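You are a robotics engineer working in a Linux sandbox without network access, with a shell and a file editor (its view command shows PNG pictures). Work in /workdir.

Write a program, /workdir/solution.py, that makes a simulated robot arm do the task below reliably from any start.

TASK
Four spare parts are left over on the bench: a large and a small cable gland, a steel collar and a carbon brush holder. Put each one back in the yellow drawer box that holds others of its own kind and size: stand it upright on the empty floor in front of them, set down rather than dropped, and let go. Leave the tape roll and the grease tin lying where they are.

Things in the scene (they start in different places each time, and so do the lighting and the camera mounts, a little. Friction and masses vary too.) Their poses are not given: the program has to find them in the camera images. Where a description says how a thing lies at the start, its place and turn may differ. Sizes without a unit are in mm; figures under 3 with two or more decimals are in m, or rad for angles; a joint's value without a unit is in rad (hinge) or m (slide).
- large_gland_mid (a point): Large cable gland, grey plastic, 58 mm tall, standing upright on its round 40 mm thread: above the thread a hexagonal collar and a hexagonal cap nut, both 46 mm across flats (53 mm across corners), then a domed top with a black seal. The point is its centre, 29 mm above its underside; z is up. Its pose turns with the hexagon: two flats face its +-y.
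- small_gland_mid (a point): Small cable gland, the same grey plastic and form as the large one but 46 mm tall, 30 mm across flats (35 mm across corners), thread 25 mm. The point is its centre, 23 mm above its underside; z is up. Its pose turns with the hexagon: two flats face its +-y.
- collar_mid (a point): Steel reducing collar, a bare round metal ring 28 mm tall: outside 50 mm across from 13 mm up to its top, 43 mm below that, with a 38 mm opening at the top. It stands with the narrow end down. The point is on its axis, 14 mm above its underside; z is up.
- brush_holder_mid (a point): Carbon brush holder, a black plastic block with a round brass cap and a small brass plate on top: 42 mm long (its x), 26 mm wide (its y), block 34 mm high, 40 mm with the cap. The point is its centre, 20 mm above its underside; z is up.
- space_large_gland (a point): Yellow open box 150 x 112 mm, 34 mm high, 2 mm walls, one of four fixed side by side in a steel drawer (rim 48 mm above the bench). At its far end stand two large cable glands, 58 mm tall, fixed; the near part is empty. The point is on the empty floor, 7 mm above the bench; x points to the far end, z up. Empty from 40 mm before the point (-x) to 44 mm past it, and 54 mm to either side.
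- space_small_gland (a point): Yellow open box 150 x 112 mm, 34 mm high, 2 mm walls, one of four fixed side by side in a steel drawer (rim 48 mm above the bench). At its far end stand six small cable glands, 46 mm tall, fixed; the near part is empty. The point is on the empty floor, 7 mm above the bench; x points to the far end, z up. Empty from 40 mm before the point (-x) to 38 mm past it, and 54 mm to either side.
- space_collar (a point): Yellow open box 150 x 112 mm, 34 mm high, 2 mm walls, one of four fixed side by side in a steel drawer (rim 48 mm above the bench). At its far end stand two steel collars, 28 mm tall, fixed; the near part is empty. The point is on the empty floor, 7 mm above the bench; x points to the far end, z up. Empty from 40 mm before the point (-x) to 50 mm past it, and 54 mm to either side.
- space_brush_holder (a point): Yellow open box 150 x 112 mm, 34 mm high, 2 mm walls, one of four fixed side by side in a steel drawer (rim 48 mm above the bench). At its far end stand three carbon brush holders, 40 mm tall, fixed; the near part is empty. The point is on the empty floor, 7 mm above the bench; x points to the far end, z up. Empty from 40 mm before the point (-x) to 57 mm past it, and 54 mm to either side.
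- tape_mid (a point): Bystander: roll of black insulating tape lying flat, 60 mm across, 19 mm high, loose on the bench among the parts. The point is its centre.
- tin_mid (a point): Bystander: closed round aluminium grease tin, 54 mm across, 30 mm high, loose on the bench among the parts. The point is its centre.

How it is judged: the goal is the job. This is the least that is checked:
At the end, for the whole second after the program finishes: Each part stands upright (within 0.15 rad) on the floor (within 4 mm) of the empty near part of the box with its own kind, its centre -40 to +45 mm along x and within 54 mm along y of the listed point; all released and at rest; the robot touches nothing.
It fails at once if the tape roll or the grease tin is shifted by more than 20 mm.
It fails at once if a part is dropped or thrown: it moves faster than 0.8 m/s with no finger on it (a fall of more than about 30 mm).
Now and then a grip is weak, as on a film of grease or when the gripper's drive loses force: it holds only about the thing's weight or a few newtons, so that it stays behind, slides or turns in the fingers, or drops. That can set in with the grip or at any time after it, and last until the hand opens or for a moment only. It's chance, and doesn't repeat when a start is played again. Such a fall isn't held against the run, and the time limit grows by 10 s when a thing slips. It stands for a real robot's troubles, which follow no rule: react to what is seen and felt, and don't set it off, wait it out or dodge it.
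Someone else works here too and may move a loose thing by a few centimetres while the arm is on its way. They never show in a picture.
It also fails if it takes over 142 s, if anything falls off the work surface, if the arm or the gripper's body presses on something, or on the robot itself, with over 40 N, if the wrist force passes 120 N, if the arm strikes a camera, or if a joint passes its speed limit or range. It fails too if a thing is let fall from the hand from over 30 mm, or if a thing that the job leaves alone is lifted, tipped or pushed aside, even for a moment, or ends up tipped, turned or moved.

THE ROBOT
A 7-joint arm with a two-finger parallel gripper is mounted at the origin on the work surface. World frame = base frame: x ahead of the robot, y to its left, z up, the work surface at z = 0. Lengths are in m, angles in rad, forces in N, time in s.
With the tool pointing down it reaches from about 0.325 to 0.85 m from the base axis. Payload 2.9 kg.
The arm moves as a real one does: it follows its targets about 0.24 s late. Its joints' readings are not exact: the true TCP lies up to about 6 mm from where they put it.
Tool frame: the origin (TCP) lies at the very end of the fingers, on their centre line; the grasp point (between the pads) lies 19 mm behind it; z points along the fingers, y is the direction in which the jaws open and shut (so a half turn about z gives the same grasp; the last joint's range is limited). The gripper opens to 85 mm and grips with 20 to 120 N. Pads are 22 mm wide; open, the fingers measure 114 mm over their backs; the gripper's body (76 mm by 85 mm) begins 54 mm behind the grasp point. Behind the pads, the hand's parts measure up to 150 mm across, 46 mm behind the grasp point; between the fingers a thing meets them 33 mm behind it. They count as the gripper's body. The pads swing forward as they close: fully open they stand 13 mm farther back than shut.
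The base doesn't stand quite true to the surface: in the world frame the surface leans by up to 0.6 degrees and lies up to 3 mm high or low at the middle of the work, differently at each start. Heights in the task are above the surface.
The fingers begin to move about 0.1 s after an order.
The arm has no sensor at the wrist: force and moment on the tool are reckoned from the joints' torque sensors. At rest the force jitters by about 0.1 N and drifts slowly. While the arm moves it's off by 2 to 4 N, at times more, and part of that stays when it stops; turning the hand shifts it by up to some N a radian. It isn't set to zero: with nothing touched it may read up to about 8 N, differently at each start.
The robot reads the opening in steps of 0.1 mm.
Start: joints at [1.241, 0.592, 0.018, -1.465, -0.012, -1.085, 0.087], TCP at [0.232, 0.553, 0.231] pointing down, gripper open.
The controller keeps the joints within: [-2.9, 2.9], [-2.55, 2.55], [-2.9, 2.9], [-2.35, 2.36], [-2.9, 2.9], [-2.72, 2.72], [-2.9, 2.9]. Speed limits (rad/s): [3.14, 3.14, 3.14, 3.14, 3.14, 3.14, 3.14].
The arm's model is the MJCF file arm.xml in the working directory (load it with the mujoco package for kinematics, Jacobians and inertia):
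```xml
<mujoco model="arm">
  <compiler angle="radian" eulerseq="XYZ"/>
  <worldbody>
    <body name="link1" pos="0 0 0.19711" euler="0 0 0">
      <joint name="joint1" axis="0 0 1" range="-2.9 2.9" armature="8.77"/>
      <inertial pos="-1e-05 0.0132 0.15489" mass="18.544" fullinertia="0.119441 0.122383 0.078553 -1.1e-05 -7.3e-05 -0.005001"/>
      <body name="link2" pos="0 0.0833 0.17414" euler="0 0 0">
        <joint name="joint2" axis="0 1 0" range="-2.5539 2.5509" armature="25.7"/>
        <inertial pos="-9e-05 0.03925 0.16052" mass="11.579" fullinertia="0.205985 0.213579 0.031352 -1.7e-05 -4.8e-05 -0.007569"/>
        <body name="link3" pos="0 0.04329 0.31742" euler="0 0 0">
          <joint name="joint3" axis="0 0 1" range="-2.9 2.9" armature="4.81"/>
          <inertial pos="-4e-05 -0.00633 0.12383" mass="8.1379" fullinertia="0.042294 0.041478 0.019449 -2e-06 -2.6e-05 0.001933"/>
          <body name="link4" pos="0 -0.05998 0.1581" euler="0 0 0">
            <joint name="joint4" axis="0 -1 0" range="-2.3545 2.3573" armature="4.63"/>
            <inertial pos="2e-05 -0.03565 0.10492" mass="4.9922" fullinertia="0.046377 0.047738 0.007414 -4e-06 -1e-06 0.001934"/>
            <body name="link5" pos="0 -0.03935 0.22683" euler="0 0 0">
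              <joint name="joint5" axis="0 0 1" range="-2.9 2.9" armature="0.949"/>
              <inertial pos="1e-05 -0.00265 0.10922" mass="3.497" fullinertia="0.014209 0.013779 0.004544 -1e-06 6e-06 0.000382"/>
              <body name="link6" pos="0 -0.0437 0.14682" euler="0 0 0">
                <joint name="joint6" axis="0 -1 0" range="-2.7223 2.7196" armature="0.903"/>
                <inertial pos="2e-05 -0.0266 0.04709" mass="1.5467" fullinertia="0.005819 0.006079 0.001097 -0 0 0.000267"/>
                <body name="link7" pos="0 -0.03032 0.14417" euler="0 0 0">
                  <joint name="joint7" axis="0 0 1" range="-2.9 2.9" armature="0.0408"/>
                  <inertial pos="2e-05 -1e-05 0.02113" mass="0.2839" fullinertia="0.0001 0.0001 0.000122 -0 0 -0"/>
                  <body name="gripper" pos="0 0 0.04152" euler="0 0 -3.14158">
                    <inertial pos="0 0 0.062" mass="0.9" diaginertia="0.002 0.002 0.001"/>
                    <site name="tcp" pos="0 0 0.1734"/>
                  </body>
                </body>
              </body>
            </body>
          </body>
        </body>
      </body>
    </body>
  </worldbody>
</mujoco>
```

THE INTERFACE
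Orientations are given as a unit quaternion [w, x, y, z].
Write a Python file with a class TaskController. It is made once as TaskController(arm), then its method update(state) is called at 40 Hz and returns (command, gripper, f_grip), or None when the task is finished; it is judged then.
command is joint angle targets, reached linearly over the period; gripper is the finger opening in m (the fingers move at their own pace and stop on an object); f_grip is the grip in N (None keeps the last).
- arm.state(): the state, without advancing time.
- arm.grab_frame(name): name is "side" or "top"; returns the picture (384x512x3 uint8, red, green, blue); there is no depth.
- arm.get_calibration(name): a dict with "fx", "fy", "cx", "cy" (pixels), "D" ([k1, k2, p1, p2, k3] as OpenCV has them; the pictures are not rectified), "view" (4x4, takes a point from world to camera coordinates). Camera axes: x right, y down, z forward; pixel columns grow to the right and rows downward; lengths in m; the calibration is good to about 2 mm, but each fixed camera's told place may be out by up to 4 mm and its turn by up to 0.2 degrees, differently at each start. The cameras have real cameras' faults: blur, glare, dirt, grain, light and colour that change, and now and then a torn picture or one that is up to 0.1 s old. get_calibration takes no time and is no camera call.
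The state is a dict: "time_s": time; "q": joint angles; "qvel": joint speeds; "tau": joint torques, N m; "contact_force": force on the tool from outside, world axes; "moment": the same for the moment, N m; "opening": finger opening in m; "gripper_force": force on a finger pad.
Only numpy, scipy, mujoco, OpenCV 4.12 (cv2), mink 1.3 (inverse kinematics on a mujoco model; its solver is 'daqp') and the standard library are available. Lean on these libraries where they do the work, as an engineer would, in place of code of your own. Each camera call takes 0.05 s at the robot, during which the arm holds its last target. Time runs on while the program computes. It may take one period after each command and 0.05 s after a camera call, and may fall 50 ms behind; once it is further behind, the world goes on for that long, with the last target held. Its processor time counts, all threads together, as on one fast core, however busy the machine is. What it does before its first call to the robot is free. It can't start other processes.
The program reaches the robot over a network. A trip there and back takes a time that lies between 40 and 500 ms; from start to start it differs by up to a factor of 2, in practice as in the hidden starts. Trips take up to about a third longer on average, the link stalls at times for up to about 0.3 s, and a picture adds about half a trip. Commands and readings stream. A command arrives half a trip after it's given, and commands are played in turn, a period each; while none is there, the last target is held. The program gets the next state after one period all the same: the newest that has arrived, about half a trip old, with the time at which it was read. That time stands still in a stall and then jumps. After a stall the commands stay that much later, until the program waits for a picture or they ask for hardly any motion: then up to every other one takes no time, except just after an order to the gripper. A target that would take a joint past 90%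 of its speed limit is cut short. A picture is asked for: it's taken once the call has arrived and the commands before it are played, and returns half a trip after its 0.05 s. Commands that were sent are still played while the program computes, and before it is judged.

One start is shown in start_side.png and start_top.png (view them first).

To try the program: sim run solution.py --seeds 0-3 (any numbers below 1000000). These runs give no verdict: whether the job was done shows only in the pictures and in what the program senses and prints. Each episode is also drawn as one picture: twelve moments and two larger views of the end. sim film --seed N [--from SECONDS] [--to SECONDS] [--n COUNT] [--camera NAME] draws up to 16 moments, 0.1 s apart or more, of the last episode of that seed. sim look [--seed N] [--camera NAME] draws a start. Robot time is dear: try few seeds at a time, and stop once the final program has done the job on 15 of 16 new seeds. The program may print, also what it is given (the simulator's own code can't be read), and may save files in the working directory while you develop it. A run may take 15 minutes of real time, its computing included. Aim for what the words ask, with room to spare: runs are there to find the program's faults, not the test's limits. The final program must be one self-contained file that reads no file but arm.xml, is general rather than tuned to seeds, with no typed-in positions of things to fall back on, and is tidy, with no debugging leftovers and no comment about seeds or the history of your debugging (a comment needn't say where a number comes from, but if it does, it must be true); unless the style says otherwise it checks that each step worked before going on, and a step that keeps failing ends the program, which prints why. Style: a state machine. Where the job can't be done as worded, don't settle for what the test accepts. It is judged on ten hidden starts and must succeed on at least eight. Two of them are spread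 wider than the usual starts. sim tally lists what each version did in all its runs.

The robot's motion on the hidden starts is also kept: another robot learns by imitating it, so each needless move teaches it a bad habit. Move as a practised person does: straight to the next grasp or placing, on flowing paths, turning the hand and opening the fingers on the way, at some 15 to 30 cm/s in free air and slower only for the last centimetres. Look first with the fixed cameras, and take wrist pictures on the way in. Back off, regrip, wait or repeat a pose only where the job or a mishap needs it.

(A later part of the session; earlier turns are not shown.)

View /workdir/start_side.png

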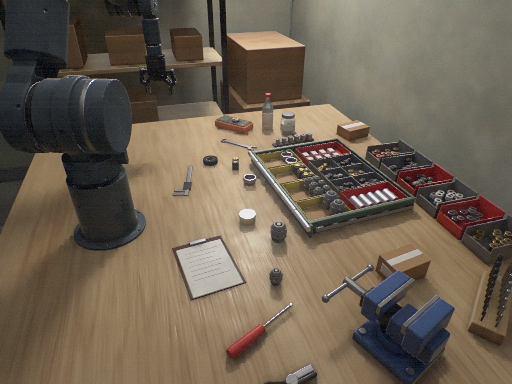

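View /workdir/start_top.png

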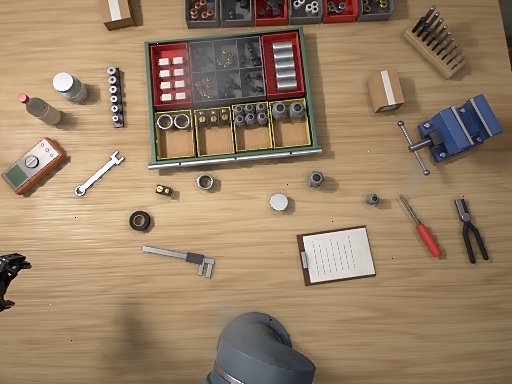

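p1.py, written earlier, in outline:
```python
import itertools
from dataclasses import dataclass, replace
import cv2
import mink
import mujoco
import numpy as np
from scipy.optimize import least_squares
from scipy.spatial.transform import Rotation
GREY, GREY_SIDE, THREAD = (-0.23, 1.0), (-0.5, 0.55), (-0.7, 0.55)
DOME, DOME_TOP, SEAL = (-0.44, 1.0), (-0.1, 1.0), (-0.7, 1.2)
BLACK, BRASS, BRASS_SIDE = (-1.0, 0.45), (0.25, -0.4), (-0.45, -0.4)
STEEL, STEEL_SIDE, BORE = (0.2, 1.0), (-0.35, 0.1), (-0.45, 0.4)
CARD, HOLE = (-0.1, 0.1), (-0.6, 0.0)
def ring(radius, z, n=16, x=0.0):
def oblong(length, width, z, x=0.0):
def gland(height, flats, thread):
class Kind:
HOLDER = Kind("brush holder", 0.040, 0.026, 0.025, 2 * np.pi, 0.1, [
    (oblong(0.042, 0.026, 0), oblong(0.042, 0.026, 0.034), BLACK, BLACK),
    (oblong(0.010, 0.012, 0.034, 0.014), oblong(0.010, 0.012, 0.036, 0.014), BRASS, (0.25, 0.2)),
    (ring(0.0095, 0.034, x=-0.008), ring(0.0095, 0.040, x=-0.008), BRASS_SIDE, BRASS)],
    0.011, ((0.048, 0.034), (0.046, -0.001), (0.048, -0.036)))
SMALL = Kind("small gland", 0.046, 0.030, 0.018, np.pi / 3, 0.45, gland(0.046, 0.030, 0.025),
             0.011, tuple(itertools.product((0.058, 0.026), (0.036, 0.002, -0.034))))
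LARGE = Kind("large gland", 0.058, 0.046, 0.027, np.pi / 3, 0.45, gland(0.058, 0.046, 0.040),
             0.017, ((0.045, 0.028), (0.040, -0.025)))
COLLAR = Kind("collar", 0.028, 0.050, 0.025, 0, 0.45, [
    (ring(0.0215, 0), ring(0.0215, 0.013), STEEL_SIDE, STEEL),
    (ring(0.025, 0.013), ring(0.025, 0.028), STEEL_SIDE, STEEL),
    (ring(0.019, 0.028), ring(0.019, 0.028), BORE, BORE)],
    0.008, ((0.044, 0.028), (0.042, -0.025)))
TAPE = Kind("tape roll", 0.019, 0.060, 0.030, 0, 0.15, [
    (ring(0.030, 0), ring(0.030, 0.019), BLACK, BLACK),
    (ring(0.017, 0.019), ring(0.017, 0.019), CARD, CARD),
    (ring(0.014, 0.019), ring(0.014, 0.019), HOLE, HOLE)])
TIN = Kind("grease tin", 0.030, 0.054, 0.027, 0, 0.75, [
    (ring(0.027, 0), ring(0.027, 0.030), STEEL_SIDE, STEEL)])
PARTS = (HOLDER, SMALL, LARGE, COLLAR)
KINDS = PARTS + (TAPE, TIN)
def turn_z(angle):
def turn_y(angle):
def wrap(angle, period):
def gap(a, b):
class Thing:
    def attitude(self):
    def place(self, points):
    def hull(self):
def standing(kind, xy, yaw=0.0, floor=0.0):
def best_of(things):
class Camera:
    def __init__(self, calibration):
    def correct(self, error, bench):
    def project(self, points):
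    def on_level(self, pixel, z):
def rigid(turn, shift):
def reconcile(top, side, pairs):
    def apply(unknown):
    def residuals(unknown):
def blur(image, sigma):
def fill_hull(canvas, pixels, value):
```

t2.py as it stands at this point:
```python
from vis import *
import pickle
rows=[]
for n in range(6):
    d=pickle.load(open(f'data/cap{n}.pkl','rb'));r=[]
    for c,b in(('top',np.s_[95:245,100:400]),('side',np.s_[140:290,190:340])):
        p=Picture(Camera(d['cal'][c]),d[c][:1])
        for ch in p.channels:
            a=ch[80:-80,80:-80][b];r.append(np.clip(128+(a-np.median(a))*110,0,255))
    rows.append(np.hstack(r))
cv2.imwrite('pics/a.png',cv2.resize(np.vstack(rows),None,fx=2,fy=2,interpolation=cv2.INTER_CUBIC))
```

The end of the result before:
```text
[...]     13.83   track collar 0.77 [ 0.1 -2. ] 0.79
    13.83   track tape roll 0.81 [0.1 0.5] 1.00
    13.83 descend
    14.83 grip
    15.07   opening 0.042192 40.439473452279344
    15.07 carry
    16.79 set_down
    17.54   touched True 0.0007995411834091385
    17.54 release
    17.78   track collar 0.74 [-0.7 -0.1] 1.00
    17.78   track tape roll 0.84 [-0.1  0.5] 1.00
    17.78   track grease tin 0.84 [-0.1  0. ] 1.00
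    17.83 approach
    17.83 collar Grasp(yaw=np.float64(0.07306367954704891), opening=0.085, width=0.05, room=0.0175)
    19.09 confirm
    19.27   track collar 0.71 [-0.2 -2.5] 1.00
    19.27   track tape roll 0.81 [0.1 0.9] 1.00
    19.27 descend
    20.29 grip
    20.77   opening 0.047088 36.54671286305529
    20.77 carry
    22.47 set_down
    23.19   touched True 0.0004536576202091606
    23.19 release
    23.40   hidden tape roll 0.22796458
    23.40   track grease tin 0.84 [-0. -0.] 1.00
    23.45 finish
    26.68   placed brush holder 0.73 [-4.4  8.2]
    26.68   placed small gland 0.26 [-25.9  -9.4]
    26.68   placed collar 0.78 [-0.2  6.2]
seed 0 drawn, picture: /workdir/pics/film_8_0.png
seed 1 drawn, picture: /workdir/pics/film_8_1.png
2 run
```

View /workdir/pics/film_8_1.png

```bash
cd /workdir; cat > fr.py <<'E'
import pickle,sys,cv2,numpy as np
R=pickle.load(open(f'data/run{sys.argv[1]}.pkl','rb'));ims=[]
F=R['frames'];F=[F[int(i)] for i in sys.argv[2:]] if len(sys.argv)>2 else F
z=1.5 if len(F)>6 else 2.5
for t,n,f,*_ in F:
    c=f[70:270,90:410] if n=='top' else f[110:310,130:450]
    c=cv2.resize(c[...,::-1],None,fx=z,fy=z,interpolation=cv2.INTER_CUBIC);cv2.putText(c,'%.2f'%t,(5,20),0,.7,(255,0,0),2);ims.append(c)
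k=4 if len(F)>6 else 2
while len(ims)%k: ims.append(ims[0]*0)
cv2.imwrite('pics/a.png',np.vstack([np.hstack(ims[i:i+k]) for i in range(0,len(ims),k)]))
E
python3 fr.py 1.1274; cat > lg.py <<'E'
import pickle,sys,numpy as np
np.set_printoptions(suppress=True,linewidth=200)
R=pickle.load(open(f'data/run{sys.argv[1]}.pkl','rb'))
for st,p,o,tcp,q in R['log'][::int(sys.argv[4]) if len(sys.argv)>4 else 1]:
    if float(sys.argv[2])<=st['time_s']<=float(sys.argv[3]): print('%.3f'%st['time_s'],(p[:3]*1000).round(1),(tcp*1000).round(1),st['contact_force'].round(1),'%.1f %.1f %.1f'%(o*1000,st['opening']*1000,st['gripper_force']))
E
python3 lg.py 1.1274 2.5 7.6 2; echo; python3 lg.py 1.1274 10.7 12.6; python3 - <<'E'
from p1 import *
import pickle
R=pickle.load(open('data/run1.1051.pkl','rb'))
for i in range(0,6,2):
    top=Picture(Camera(R['cal']['top']),R['frames'][i][2]);side=Picture(Camera(R['cal']['side']),R['frames'][i+1][2]);d=Drawer(top)
    print(d.score,d.read_contents(top),[(t.centre.round(2),t.score) for t in find_things(top,side,d)])
E
```

View /workdir/pics/a.png

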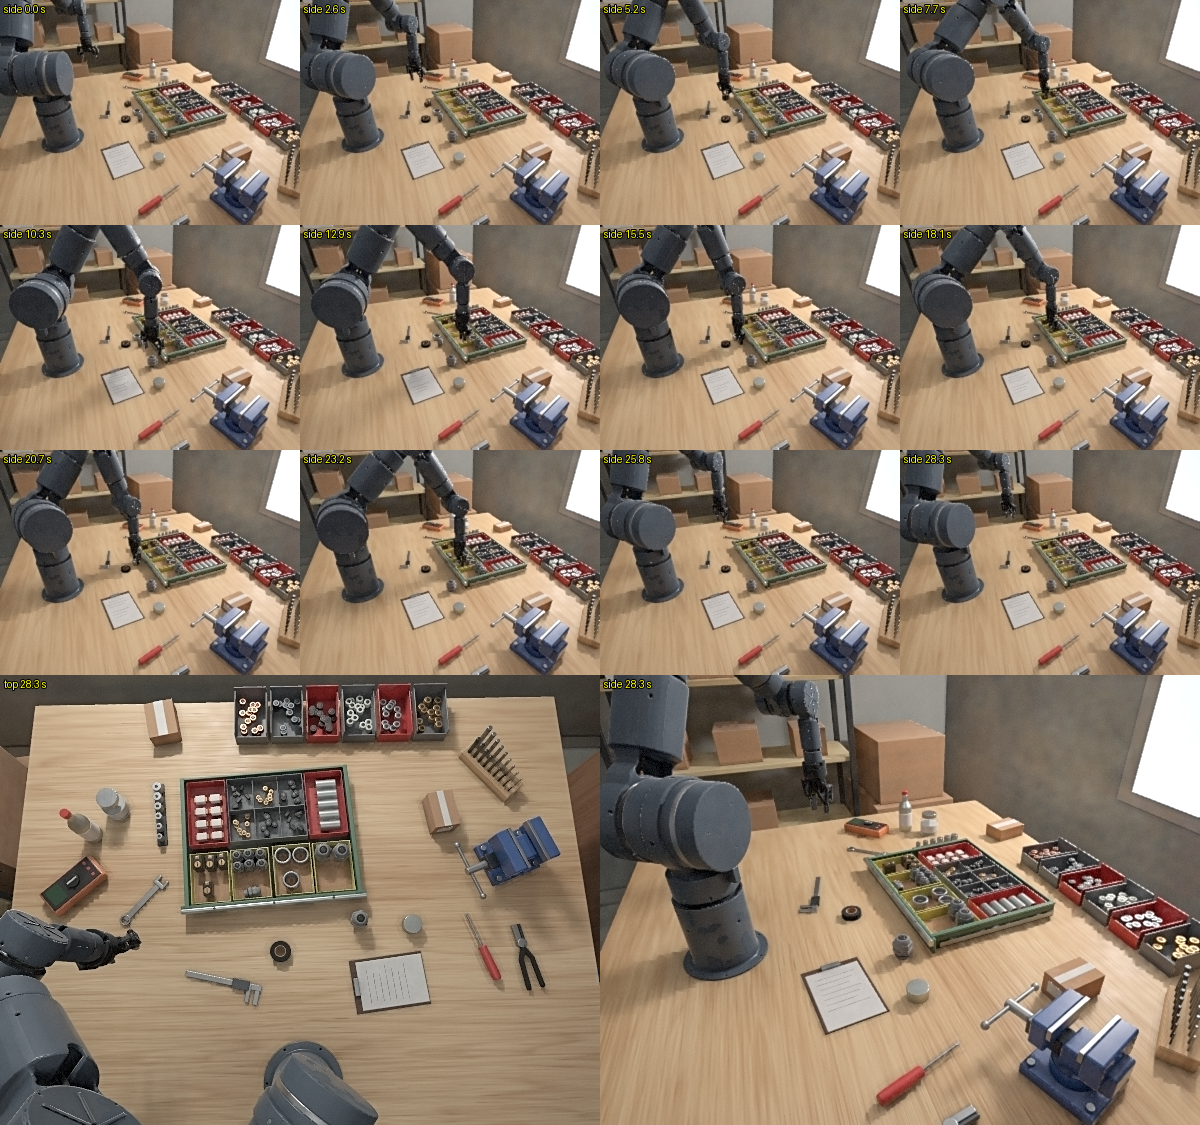

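```text
2.533 [400.4 231.8 119.4] [356.  315.2 152.6] [-2.9 -2.3 -1.2] 66.0 66.0 0.0
2.575 [403.3 226.3 111.6] [361.8 305.  150.3] [-2.3 -2.1 -0.9] 66.0 66.0 0.0
2.633 [404.8 223.5 104.2] [370.  290.8 147.3] [-2.5 -2.  -0.8] 66.0 66.0 0.0
2.683 [405.3 222.6  98.3] [377.2 278.7 145. ] [-2.4 -3.1 -1. ] 66.0 66.0 0.0
2.733 [405.4 222.4  94.3] [384.3 267.4 142.4] [-2.9 -2.8 -0.6] 66.0 66.0 0.0
2.775 [405.4 222.4  92.5] [389.4 259.  138.9] [-2.7 -2.9 -0.1] 66.0 66.0 0.0
2.825 [405.4 222.4  91.5] [403.7 229.  109. ] [-2.1 -2.9 -0.6] 66.0 66.0 0.0
3.075 [405.4 222.4  89.7] [404.2 226.9 103.2] [-2.8 -2.8 -0.1] 66.0 66.0 0.0
3.125 [405.4 222.4  85.7] [404.3 225.7  99.5] [-2.8 -2.5 -0.6] 66.0 66.0 0.0
3.175 [405.4 222.4  79.6] [404.5 224.9  97. ] [-2.5 -2.5 -0.3] 66.0 66.0 0.0
3.217 [405.4 222.4  71.7] [404.7 224.5  95.7] [-2.5 -2.5 -0.1] 66.0 66.0 0.0
3.267 [405.4 222.4  63.7] [405.1 224.1  94.5] [-2.6 -2.6  0.1] 66.0 66.0 0.0
3.317 [405.4 222.4  55.6] [405.7 224.   93.2] [-2.8 -2.5  0.6] 66.0 66.0 0.0
3.367 [405.4 222.4  47.6] [406.2 224.   91.2] [-3.  -2.2  0.8] 66.0 66.0 0.0
3.417 [405.4 222.4  39.5] [406.6 224.   87.9] [-2.8 -2.2  1. ] 66.0 66.0 0.0
3.467 [405.4 222.4  32.3] [406.8 224.   83.2] [-2.6 -2.6  1.2] 66.0 66.0 0.0
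3.517 [405.4 222.4  27.2] [406.7 223.8  77.1] [-1.9 -1.7  0.2] 66.0 66.0 0.0
3.567 [405.4 222.4  23.8] [406.4 223.5  69.9] [-1.6 -2.  -0.4] 66.0 66.0 0.0
3.617 [405.4 222.4  20.8] [405.9 223.1  62.2] [-1.3 -2.3 -0.9] 66.0 66.0 0.0
3.667 [405.4 222.4  17.8] [405.6 222.9  54.4] [-2.  -2.4 -0.6] 66.0 66.0 0.0
3.717 [405.4 222.4  14.8] [405.3 222.7  46.8] [-2.1 -2.3 -1.6] 66.0 66.0 0.0
3.767 [405.4 222.4  12. ] [405.  222.5  39.8] [-2.4 -1.3 -2.5] 66.0 66.0 0.0
3.825 [405.4 222.4  11. ] [404.6 222.2  33. ] [-2.4 -1.4 -2.8] 66.0 66.0 0.0
3.867 [405.4 222.4  11. ] [404.5 222.1  29. ] [-2.8 -1.7 -1.9] 66.0 66.0 0.0
3.917 [405.4 222.4  11. ] [404.7 222.2  25. ] [-2.6 -1.9 -1. ] 66.0 66.0 0.0
3.967 [405.4 222.4  11. ] [405.  222.4  21.7] [-2.4 -2.1 -0.7] 66.0 66.0 0.0
4.017 [405.4 222.4  11. ] [405.3 222.6  18.8] [-2.8 -2.  -0.7] 0.0 66.0 0.0
4.250 [405.4 222.4  11. ] [405.5 222.7  12.5] [-2.8 -2.1 -1.6] 0.0 61.3 0.0
4.308 [405.4 222.4  11. ] [405.7 222.8  12.2] [-2.8 -2.  -1.3] 0.0 52.8 0.0
4.358 [405.4 222.4  11. ] [405.8 222.9  12. ] [-3.  -1.8 -1.4] 0.0 45.4 0.0
4.408 [405.4 222.4  11. ] [405.8 222.9  11.9] [-2.9 -1.9 -1.3] 0.0 37.9 0.0
4.450 [405.4 222.4  11. ] [405.8 222.9  11.8] [-3.  -2.5 -1.4] 0.0 31.5 0.0
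4.500 [405.4 222.4  11.5] [405.8 222.8  11.8] [-6.2 -2.7 11. ] 0.0 25.3 38.3
4.550 [405.4 222.4  13.2] [406.  223.   11.8] [-3.4 -1.4 10. ] 0.0 25.3 41.3
4.600 [405.4 222.4  17.2] [406.1 223.1  11.8] [-2.9 -0.3  7.6] 0.0 25.3 40.9
4.658 [405.4 222.4  23.1] [406.1 223.1  11.8] [-3.1 -1.   5.3] 0.0 25.3 40.8
4.700 [405.4 222.4  31. ] [406.1 223.1  11.8] [-3.3 -1.2  6. ] 0.0 25.3 40.8
4.742 [405.4 222.4  40.9] [406.1 223.1  11.8] [-3.1 -1.   6. ] 0.0 25.3 40.8
4.800 [405.4 222.4  52.8] [406.1 223.1  11.8] [-3.  -0.9  6.1] 0.0 25.3 40.8
4.850 [405.4 222.4  66.3] [406.1 223.1  11.8] [-3.  -1.1  5.5] 0.0 25.3 40.8
4.900 [406.6 222.7  78.6] [405.7 223.   12.1] [-3.1 -1.6 -3.3] 0.0 25.3 39.7
4.950 [409.9 223.7  88.6] [404.4 222.1  14.8] [-2.8 -2.5 -4.5] 0.0 25.3 39.6
5.008 [415.2 225.1  96.2] [402.6 220.7  22.3] [-3.2 -3.2 -3.4] 0.0 25.3 39.6
5.058 [422.6 227.2 101.6] [402.  220.3  31.2] [-3.1 -2.7 -2.7] 0.0 25.3 39.7
5.100 [432.4 229.8 104.9] [402.  220.3  39.8] [-1.7 -1.9 -1.7] 0.0 25.3 39.7
5.150 [444.4 233.1 106. ] [401.1 219.6  50.5] [-2.7 -2.1 -0.4] 0.0 25.3 39.7
5.200 [457.7 236.8 106. ] [401.6 219.2  61.2] [-3.4 -2.6 -0.5] 0.0 25.3 39.7
5.250 [471.1 240.4 106. ] [404.9 220.   71.5] [-3.2 -2.1 -0.3] 0.0 25.3 39.7
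5.300 [484.3 244.1 106. ] [409.8 221.7  80.5] [-3.6 -2.7  0. ] 0.0 25.3 39.7
5.350 [497.7 247.7 106. ] [416.2 224.1  87.7] [-3.5 -3.4  0.1] 0.0 25.3 39.7
5.400 [510.4 251.2 105.7] [424.1 227.   93. ] [-3.3 -4.   0.2] 0.0 25.3 39.7
5.450 [521.1 254.1 103.4] [433.9 231.2  97.9] [-4.8 -4.7 -0.9] 0.0 25.3 39.7
5.500 [529.5 256.5  98.9] [446.1 236.1 102.8] [-3.8 -3.2  0.2] 0.0 25.3 39.7
5.550 [535.8 258.2  92.3] [458.4 240.1 105.2] [-3.1 -2.4 -0.6] 0.0 25.3 39.7
5.600 [540.  259.3  83.5] [470.1 243.1 105.8] [-5.8 -2.6 -1.1] 0.0 25.3 39.7
5.650 [542.2 259.9  72.4] [482.2 246.2 105.9] [-5.  -3.  -1.3] 0.0 25.3 39.7
5.700 [542.4 260.   62.1] [493.8 249.4 104.8] [-4.7 -2.8 -0.2] 0.0 25.3 39.7
5.750 [542.4 260.   53.7] [504.5 251.9 102.7] [-4.  -2.6  0.1] 0.0 25.3 39.7
5.800 [542.4 260.   47.4] [514.1 253.3  99.5] [-3.9 -3.4 -0.1] 0.0 25.3 39.7
5.842 [542.4 260.   43. ] [520.9 254.   95.6] [-4.  -3.   0.2] 0.0 25.3 39.7
5.900 [542.4 260.   39.5] [527.6 254.4  88.1] [-4.1 -2.2 -0.2] 0.0 25.3 39.7
5.958 [542.4 260.   36. ] [529.3 254.1  78.6] [-5.1 -2.1 -0.6] 0.0 25.3 39.6
6.000 [542.4 260.   32.5] [529.4 253.7  71.4] [-7.  -3.1 -0.8] 0.0 25.3 39.6
6.058 [542.4 260.   29.1] [531.4 254.4  62. ] [-5.1 -2.8 -1.4] 0.0 25.3 39.6
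6.100 [542.4 260.   25.8] [533.6 255.5  56.3] [-4.9 -2.2 -1.6] 0.0 25.3 39.6
6.158 [542.4 260.   24. ] [536.1 256.8  49.7] [-5.5 -2.3 -1.7] 0.0 25.3 39.6
6.200 [542.4 260.   23.2] [537.5 257.5  45.8] [-6.1 -2.1 -1.3] 0.0 25.3 39.6
6.258 [542.4 260.   22.5] [539.1 258.4  41. ] [-6.2 -1.9 -1.2] 0.0 25.3 39.7
6.300 [542.4 260.   21.7] [540.  258.8  37.8] [-6.4 -1.9 -1.5] 0.0 25.3 39.7
6.358 [542.4 260.   21. ] [540.8 259.3  33.7] [-6.4 -2.  -1.5] 0.0 25.3 39.7
6.400 [542.4 260.   20.2] [541.  259.4  31. ] [-6.8 -2.2 -1.2] 0.0 25.3 39.7
6.450 [542.4 260.   19.5] [541.2 259.5  28.4] [-6.3 -2.  -1.3] 0.0 25.3 39.7
6.500 [542.4 260.   18.7] [541.4 259.6  26.4] [-5.7 -2.4 -1.4] 0.0 25.3 39.7
6.550 [542.4 260.   18. ] [541.7 259.7  24.9] [-5.3 -2.  -1.3] 0.0 25.3 39.7
6.600 [542.4 260.   17.2] [542.  259.8  23.8] [-5.1 -2.  -1.3] 0.0 25.3 39.7
6.650 [542.4 260.   16.4] [542.3 260.   22.9] [-5.1 -1.8 -1. ] 0.0 25.3 39.7
6.700 [542.4 260.   15.7] [542.4 260.1  22. ] [-5.3 -2.  -0.8] 0.0 25.3 39.7
6.758 [542.4 260.   14.9] [542.5 260.1  21. ] [-5.3 -2.1 -0.8] 0.0 25.3 39.7
6.800 [542.4 260.   14.2] [542.6 260.1  20.2] [-5. -2. -1.] 0.0 25.3 39.7
6.858 [542.4 260.   13.4] [542.6 260.1  19.2] [-4.9 -1.6 -0.9] 0.0 25.3 39.7
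6.908 [542.4 260.   12.7] [542.5 260.1  18.3] [-4.9 -1.8 -1. ] 0.0 25.3 39.7
6.950 [542.4 260.   17.8] [542.6 260.1  17.8] [-8.9 -2.   9.7] 35.3 25.3 41.1
7.192 [542.4 260.   17.8] [543.4 260.6  16.1] [-4.1 -1.3 -0.4] 35.3 31.2 0.0
7.242 [542.4 260.   18.8] [542.1 260.   15. ] [-6.2 -2.9 -2. ] 35.3 35.1 0.0
7.292 [542.4 260.   21.8] [543.9 260.8  16.5] [-4.  -2.1  0.5] 35.3 35.3 0.0
7.350 [542.4 260.   26.9] [543.8 260.7  16.6] [-4.9 -2.6  0.4] 35.3 35.3 0.0
7.392 [542.4 260.   33.9] [542.8 260.4  15.6] [-5.5 -3.  -0.8] 35.3 35.3 0.0
7.442 [542.4 260.   42.9] [543.1 260.4  15.8] [-5.5 -2.7 -0.6] 35.3 35.3 0.0
7.492 [542.4 260.   54. ] [543.8 260.7  16.6] [-4.9 -2.3  0.5] 35.3 35.3 0.0
7.542 [542.4 260.   67. ] [543.4 260.6  16.2] [-5.3 -2.3 -0.2] 35.3 35.3 0.0
7.600 [542.4 259.8  80.9] [542.1 260.   16.4] [-4.9 -2.  -1.9] 35.3 35.3 0.0

10.708 [ 442.9 -173.5   17. ] [ 442.6 -173.3   28.4] [-2.4 -3.  -0.7] 85.0 85.0 0.0
10.725 [ 442.9 -173.5   17. ] [ 442.7 -173.3   27.4] [-2.2 -3.3 -0.7] 85.0 85.0 0.0
10.750 [ 442.9 -173.5   17. ] [ 442.9 -173.4   25.9] [-2.2 -3.2 -0.4] 85.0 85.0 0.0
10.783 [ 442.9 -173.5   17. ] [ 443.  -173.5   24.1] [-2.1 -3.1 -0.3] 0.0 85.0 0.0
10.808 [ 442.9 -173.5   17. ] [ 443.  -173.6   18.7] [-2.1 -3.3 -0.5] 0.0 85.0 0.0
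10.992 [ 442.9 -173.5   17. ] [ 443.1 -173.6   18.5] [-1.7 -2.9 -0.6] 0.0 82.7 0.0
11.025 [ 442.9 -173.5   17. ] [ 443.2 -173.7   18.3] [-1.6 -2.7 -0.4] 0.0 78.3 0.0
11.050 [ 442.9 -173.5   17. ] [ 443.2 -173.7   18.2] [-1.7 -2.7 -0.4] 0.0 75.0 0.0
11.083 [ 442.9 -173.5   17. ] [ 443.3 -173.8   18.1] [-1.8 -2.7 -0.2] 0.0 70.4 0.0
11.092 [ 442.9 -173.5   17. ] [ 443.3 -173.8   18.1] [-1.8 -2.8 -0.4] 0.0 69.3 0.0
11.125 [ 442.9 -173.5   17. ] [ 443.4 -173.8   18. ] [-1.7 -2.7 -0.4] 0.0 64.7 0.0
11.150 [ 442.9 -173.5   17. ] [ 443.4 -173.8   18. ] [-1.6 -3.  -0.5] 0.0 61.1 0.0
11.175 [ 442.9 -173.5   17. ] [ 443.5 -173.9   17.9] [-1.3 -3.  -0.3] 0.0 57.3 0.0
11.200 [ 442.9 -173.5   17. ] [ 443.4 -173.9   17.8] [-1.7 -3.  -0.1] 0.0 53.6 0.1
11.225 [ 442.9 -173.5   17.5] [ 443.5 -173.9   18.1] [-6.1 -0.3 11. ] 0.0 51.8 39.7
11.250 [ 442.9 -173.5   18. ] [ 444.1 -174.1   18.3] [ 0.  -3.9 -0.3] 0.0 51.8 41.7
11.283 [ 442.9 -173.5   19.3] [ 443.8 -174.    18.1] [-1.5 -0.6 19.1] 0.0 51.8 43.4
11.300 [ 442.9 -173.5   21. ] [ 443.9 -174.    18.2] [-2.5 -1.2 11.2] 0.0 51.8 42.7
11.325 [ 442.9 -173.5   23.3] [ 443.8 -174.1   18.2] [-0.7 -1.7  9.4] 0.0 51.8 42.6
11.350 [ 442.9 -173.5   26. ] [ 443.8 -174.1   18.2] [-1.5 -2.3 10.1] 0.0 51.8 42.7
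11.375 [ 442.9 -173.5   29.3] [ 443.8 -174.1   18.2] [-1.5 -1.6 12.9] 0.0 51.8 42.9
11.400 [ 442.9 -173.5   33.1] [ 443.8 -174.1   18.2] [-1.3 -1.5 10.5] 0.0 51.8 42.7
11.425 [ 442.9 -173.5   37.3] [ 443.7 -174.    18. ] [-1.1 -3.4  2.5] 0.0 51.8 42.2
11.450 [ 442.9 -173.5   42.1] [ 443.4 -173.9   17.8] [-1.5 -3.4  1. ] 0.0 51.8 41.0
11.475 [ 442.9 -173.5   47.4] [ 443.2 -173.8   17.6] [-1.8 -3.3 -0.5] 0.0 51.8 33.2
11.500 [ 442.9 -173.5   53.1] [ 443.1 -173.8   17.6] [-2.1 -3.3 -1.4] 0.0 52.3 13.9
11.525 [ 442.9 -173.5   59.4] [ 443.2 -173.9   17.7] [-1.9 -3.4 -1.2] 0.0 52.4 5.7
11.550 [ 442.9 -173.5   66.2] [ 443.4 -173.9   17.8] [-1.6 -3.3 -0.6] 0.0 52.4 2.6
11.575 [ 443.  -173.5   73.1] [ 443.5 -173.9   17.9] [-1.5 -3.5 -0.8] 0.0 52.4 1.8
11.600 [ 443.3 -173.3   79.5] [ 443.4 -173.9   17.9] [-1.6 -3.4 -1.3] 0.0 52.4 1.8
11.633 [ 444.1 -172.8   85.4] [ 442.9 -173.7   18.6] [-1.3 -3.5 -2.5] 0.0 52.4 1.6
11.642 [ 445.5 -172.    90.7] [ 442.7 -173.6   18.9] [-1.1 -3.6 -2.7] 0.0 52.4 1.6
11.675 [ 447.3 -171.    95.3] [ 441.3 -173.3   21.5] [-1.7 -3.9 -3.2] 0.0 52.4 1.5
11.700 [ 449.5 -169.6   99.3] [ 440.2 -173.    24.4] [-2.6 -3.8 -2.9] 0.0 52.4 1.4
11.725 [ 452.2 -168.   102.7] [ 439.3 -172.7   27.9] [-2.5 -3.6 -2.8] 0.0 52.4 1.4
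11.750 [ 455.4 -166.2  105.6] [ 438.9 -172.6   32.1] [-2.5 -2.8 -3. ] 0.0 52.4 1.4
11.775 [ 459.1 -164.   108. ] [ 438.7 -172.5   36.7] [-2.8 -3.3 -3.1] 0.0 52.4 0.9
11.800 [ 463.3 -161.5  109.9] [ 438.5 -172.5   41.6] [-3.  -3.8 -2.4] 0.0 52.4 0.5
11.833 [ 468.  -158.7  111.1] [ 438.1 -172.4   48.7] [-2.8 -4.5 -0.8] 0.0 51.4 0.0
11.850 [ 473.3 -155.6  111.8] [ 437.7 -172.3   52.2] [-2.9 -4.6 -0.7] 0.0 49.1 0.0
11.875 [ 478.9 -152.2  112. ] [ 437.1 -172.2   57.6] [-3.6 -4.1 -1.6] 0.0 45.2 0.0
11.908 [ 485.  -148.6  112. ] [ 437.2 -172.2   64.9] [-3.7 -3.3 -1.4] 0.0 40.0 0.0
11.933 [ 491.  -145.1  112. ] [ 438.1 -172.5   70.3] [-3.4 -3.8 -0.7] 0.0 36.1 0.0
11.950 [ 497.  -141.5  112. ] [ 438.9 -172.7   73.8] [-3.2 -4.3 -0.6] 0.0 33.6 0.0
11.967 [ 503.1 -137.9  112. ] [ 439.9 -172.9   77.2] [-3.1 -4.8 -0.1] 0.0 30.8 0.0
12.008 [ 509.1 -134.4  112. ] [ 443.  -172.4   85. ] [-3.6 -4.8 -0.2] 0.0 24.2 0.0
12.025 [ 515.1 -130.8  112. ] [ 444.7 -171.9   87.8] [-3.5 -4.8 -0. ] 0.0 21.5 0.0
12.058 [ 521.2 -127.2  112. ] [ 448.5 -170.2   92.8] [-3.8 -4.6  0.9] 0.0 16.1 0.0
12.075 [ 521.2 -127.2  112. ] [ 450.6 -169.2   95. ] [-3.5 -4.5  0.7] 0.0 13.4 0.0
12.100 [ 521.2 -127.2  112. ] [ 454.  -167.4   97.8] [-4.  -4.6  0.5] 0.0 9.4 0.0
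12.133 [ 521.2 -127.2  112. ] [ 459.2 -164.6  100.8] [-4.1 -4.4  0.2] 0.0 4.0 0.0
12.158 [ 521.2 -127.2  112. ] [ 463.5 -162.1  102.6] [-3.4 -4.2 -1.1] 0.0 0.9 0.0
12.175 [ 521.2 -127.2  112. ] [ 466.6 -160.4  103.9] [-3.9 -3.4 -1.9] 0.0 0.3 0.0
12.208 [ 521.2 -127.2  112. ] [ 473.5 -156.9  107. ] [-4.4 -3.2 -0.7] 0.0 0.0 0.0
12.225 [ 521.2 -127.2  112. ] [ 477.4 -155.1  108.6] [-5.3 -2.6  0.5] 0.0 0.0 0.0
12.250 [ 521.2 -127.2  112. ] [ 483.5 -152.4  110.7] [-4.  -3.5  1.2] 0.0 0.0 0.0
12.275 [ 521.2 -127.2  112. ] [ 489.4 -149.4  112. ] [-3.3 -3.1  1.5] 0.0 0.0 0.0
12.300 [ 521.2 -127.2  112. ] [ 494.6 -146.4  112.6] [-2.7 -2.7  2. ] 0.0 0.0 0.0
12.325 [ 521.2 -127.2  112. ] [ 498.8 -143.6  112.7] [-2.9 -2.9  0.4] 0.0 0.0 0.0
12.350 [ 521.2 -127.2  112. ] [ 502.2 -141.2  112.7] [-3.  -2.9 -0.1] 0.0 0.0 0.0
12.383 [ 521.2 -127.2  112. ] [ 505.7 -138.9  112.7] [-3.3 -2.9 -0.3] 0.0 0.0 0.0
12.400 [ 521.2 -127.2  112. ] [ 507.  -138.   112.7] [-3.5 -3.1  0.1] 0.0 0.0 0.0
12.425 [ 521.2 -127.2  112. ] [ 508.5 -136.8  112.6] [-4.  -2.9  0.6] 0.0 0.0 0.0
12.450 [ 521.2 -127.2  112. ] [ 509.7 -135.9  112.5] [-4.4 -3.1  0.5] 0.0 0.0 0.0
12.475 [ 521.2 -127.2  112. ] [ 510.5 -135.2  112.4] [-4.4 -2.8  0.6] 0.0 0.0 0.0
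12.508 [ 521.2 -127.2  112. ] [ 511.4 -134.6  112.5] [-4.7 -2.7  0.8] 0.0 0.0 0.0
12.525 [ 521.2 -127.2  112. ] [ 511.8 -134.4  112.6] [-5.  -2.8  0.8] 0.0 0.0 0.0
12.550 [ 521.2 -127.2  112. ] [ 512.4 -134.1  112.9] [-5.  -3.1  0.9] 0.0 0.0 0.0
12.575 [ 520.9 -126.8  112. ] [ 513.2 -133.9  113.2] [-5.2 -2.7  1.3] 46.0 0.0 0.0
0.78121287 0.5475417375564575 [(array([ 0.55, -0.33,  0.02]), np.float32(0.82106024)), (array([0.52, 0.18, 0.02]), np.float32(0.8125031)), (array([ 0.5 , -0.14,  0.03]), np.float32(0.7514709)), (array([0.41, 0.23, 0.01]), np.float32(0.66626656)), (array([ 0.47, -0.22,  0.01]), np.float32(0.864549)), (array([0.41, 0.08, 0.01]), np.float32(0.8769187))]
0.7810344 0.5464971661567688 [(array([ 0.55, -0.33,  0.02]), np.float32(0.821661)), (array([0.52, 0.18, 0.02]), np.float32(0.8128628)), (array([ 0.5 , -0.14,  0.03]), np.float32(0.7510296)), (array([0.41, 0.23, 0.01]), np.float32(0.6665073)), (array([ 0.47, -0.22,  0.01]), np.float32(0.8646915)), (array([0.41, 0.08, 0.01]), np.float32(0.8775319))]
0.781124 0.5492090433835983 [(array([ 0.55, -0.33,  0.02]), np.float32(0.82158875)), (array([0.52, 0.18, 0.02]), np.float32(0.812823)), (array([ 0.5 , -0.14,  0.03]), np.float32(0.7515307)), (array([0.41, 0.23, 0.01]), np.float32(0.6663387)), (array([ 0.47, -0.22,  0.01]), np.float32(0.864446)), (array([0.41, 0.08, 0.01]), np.float32(0.8768615))]
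```

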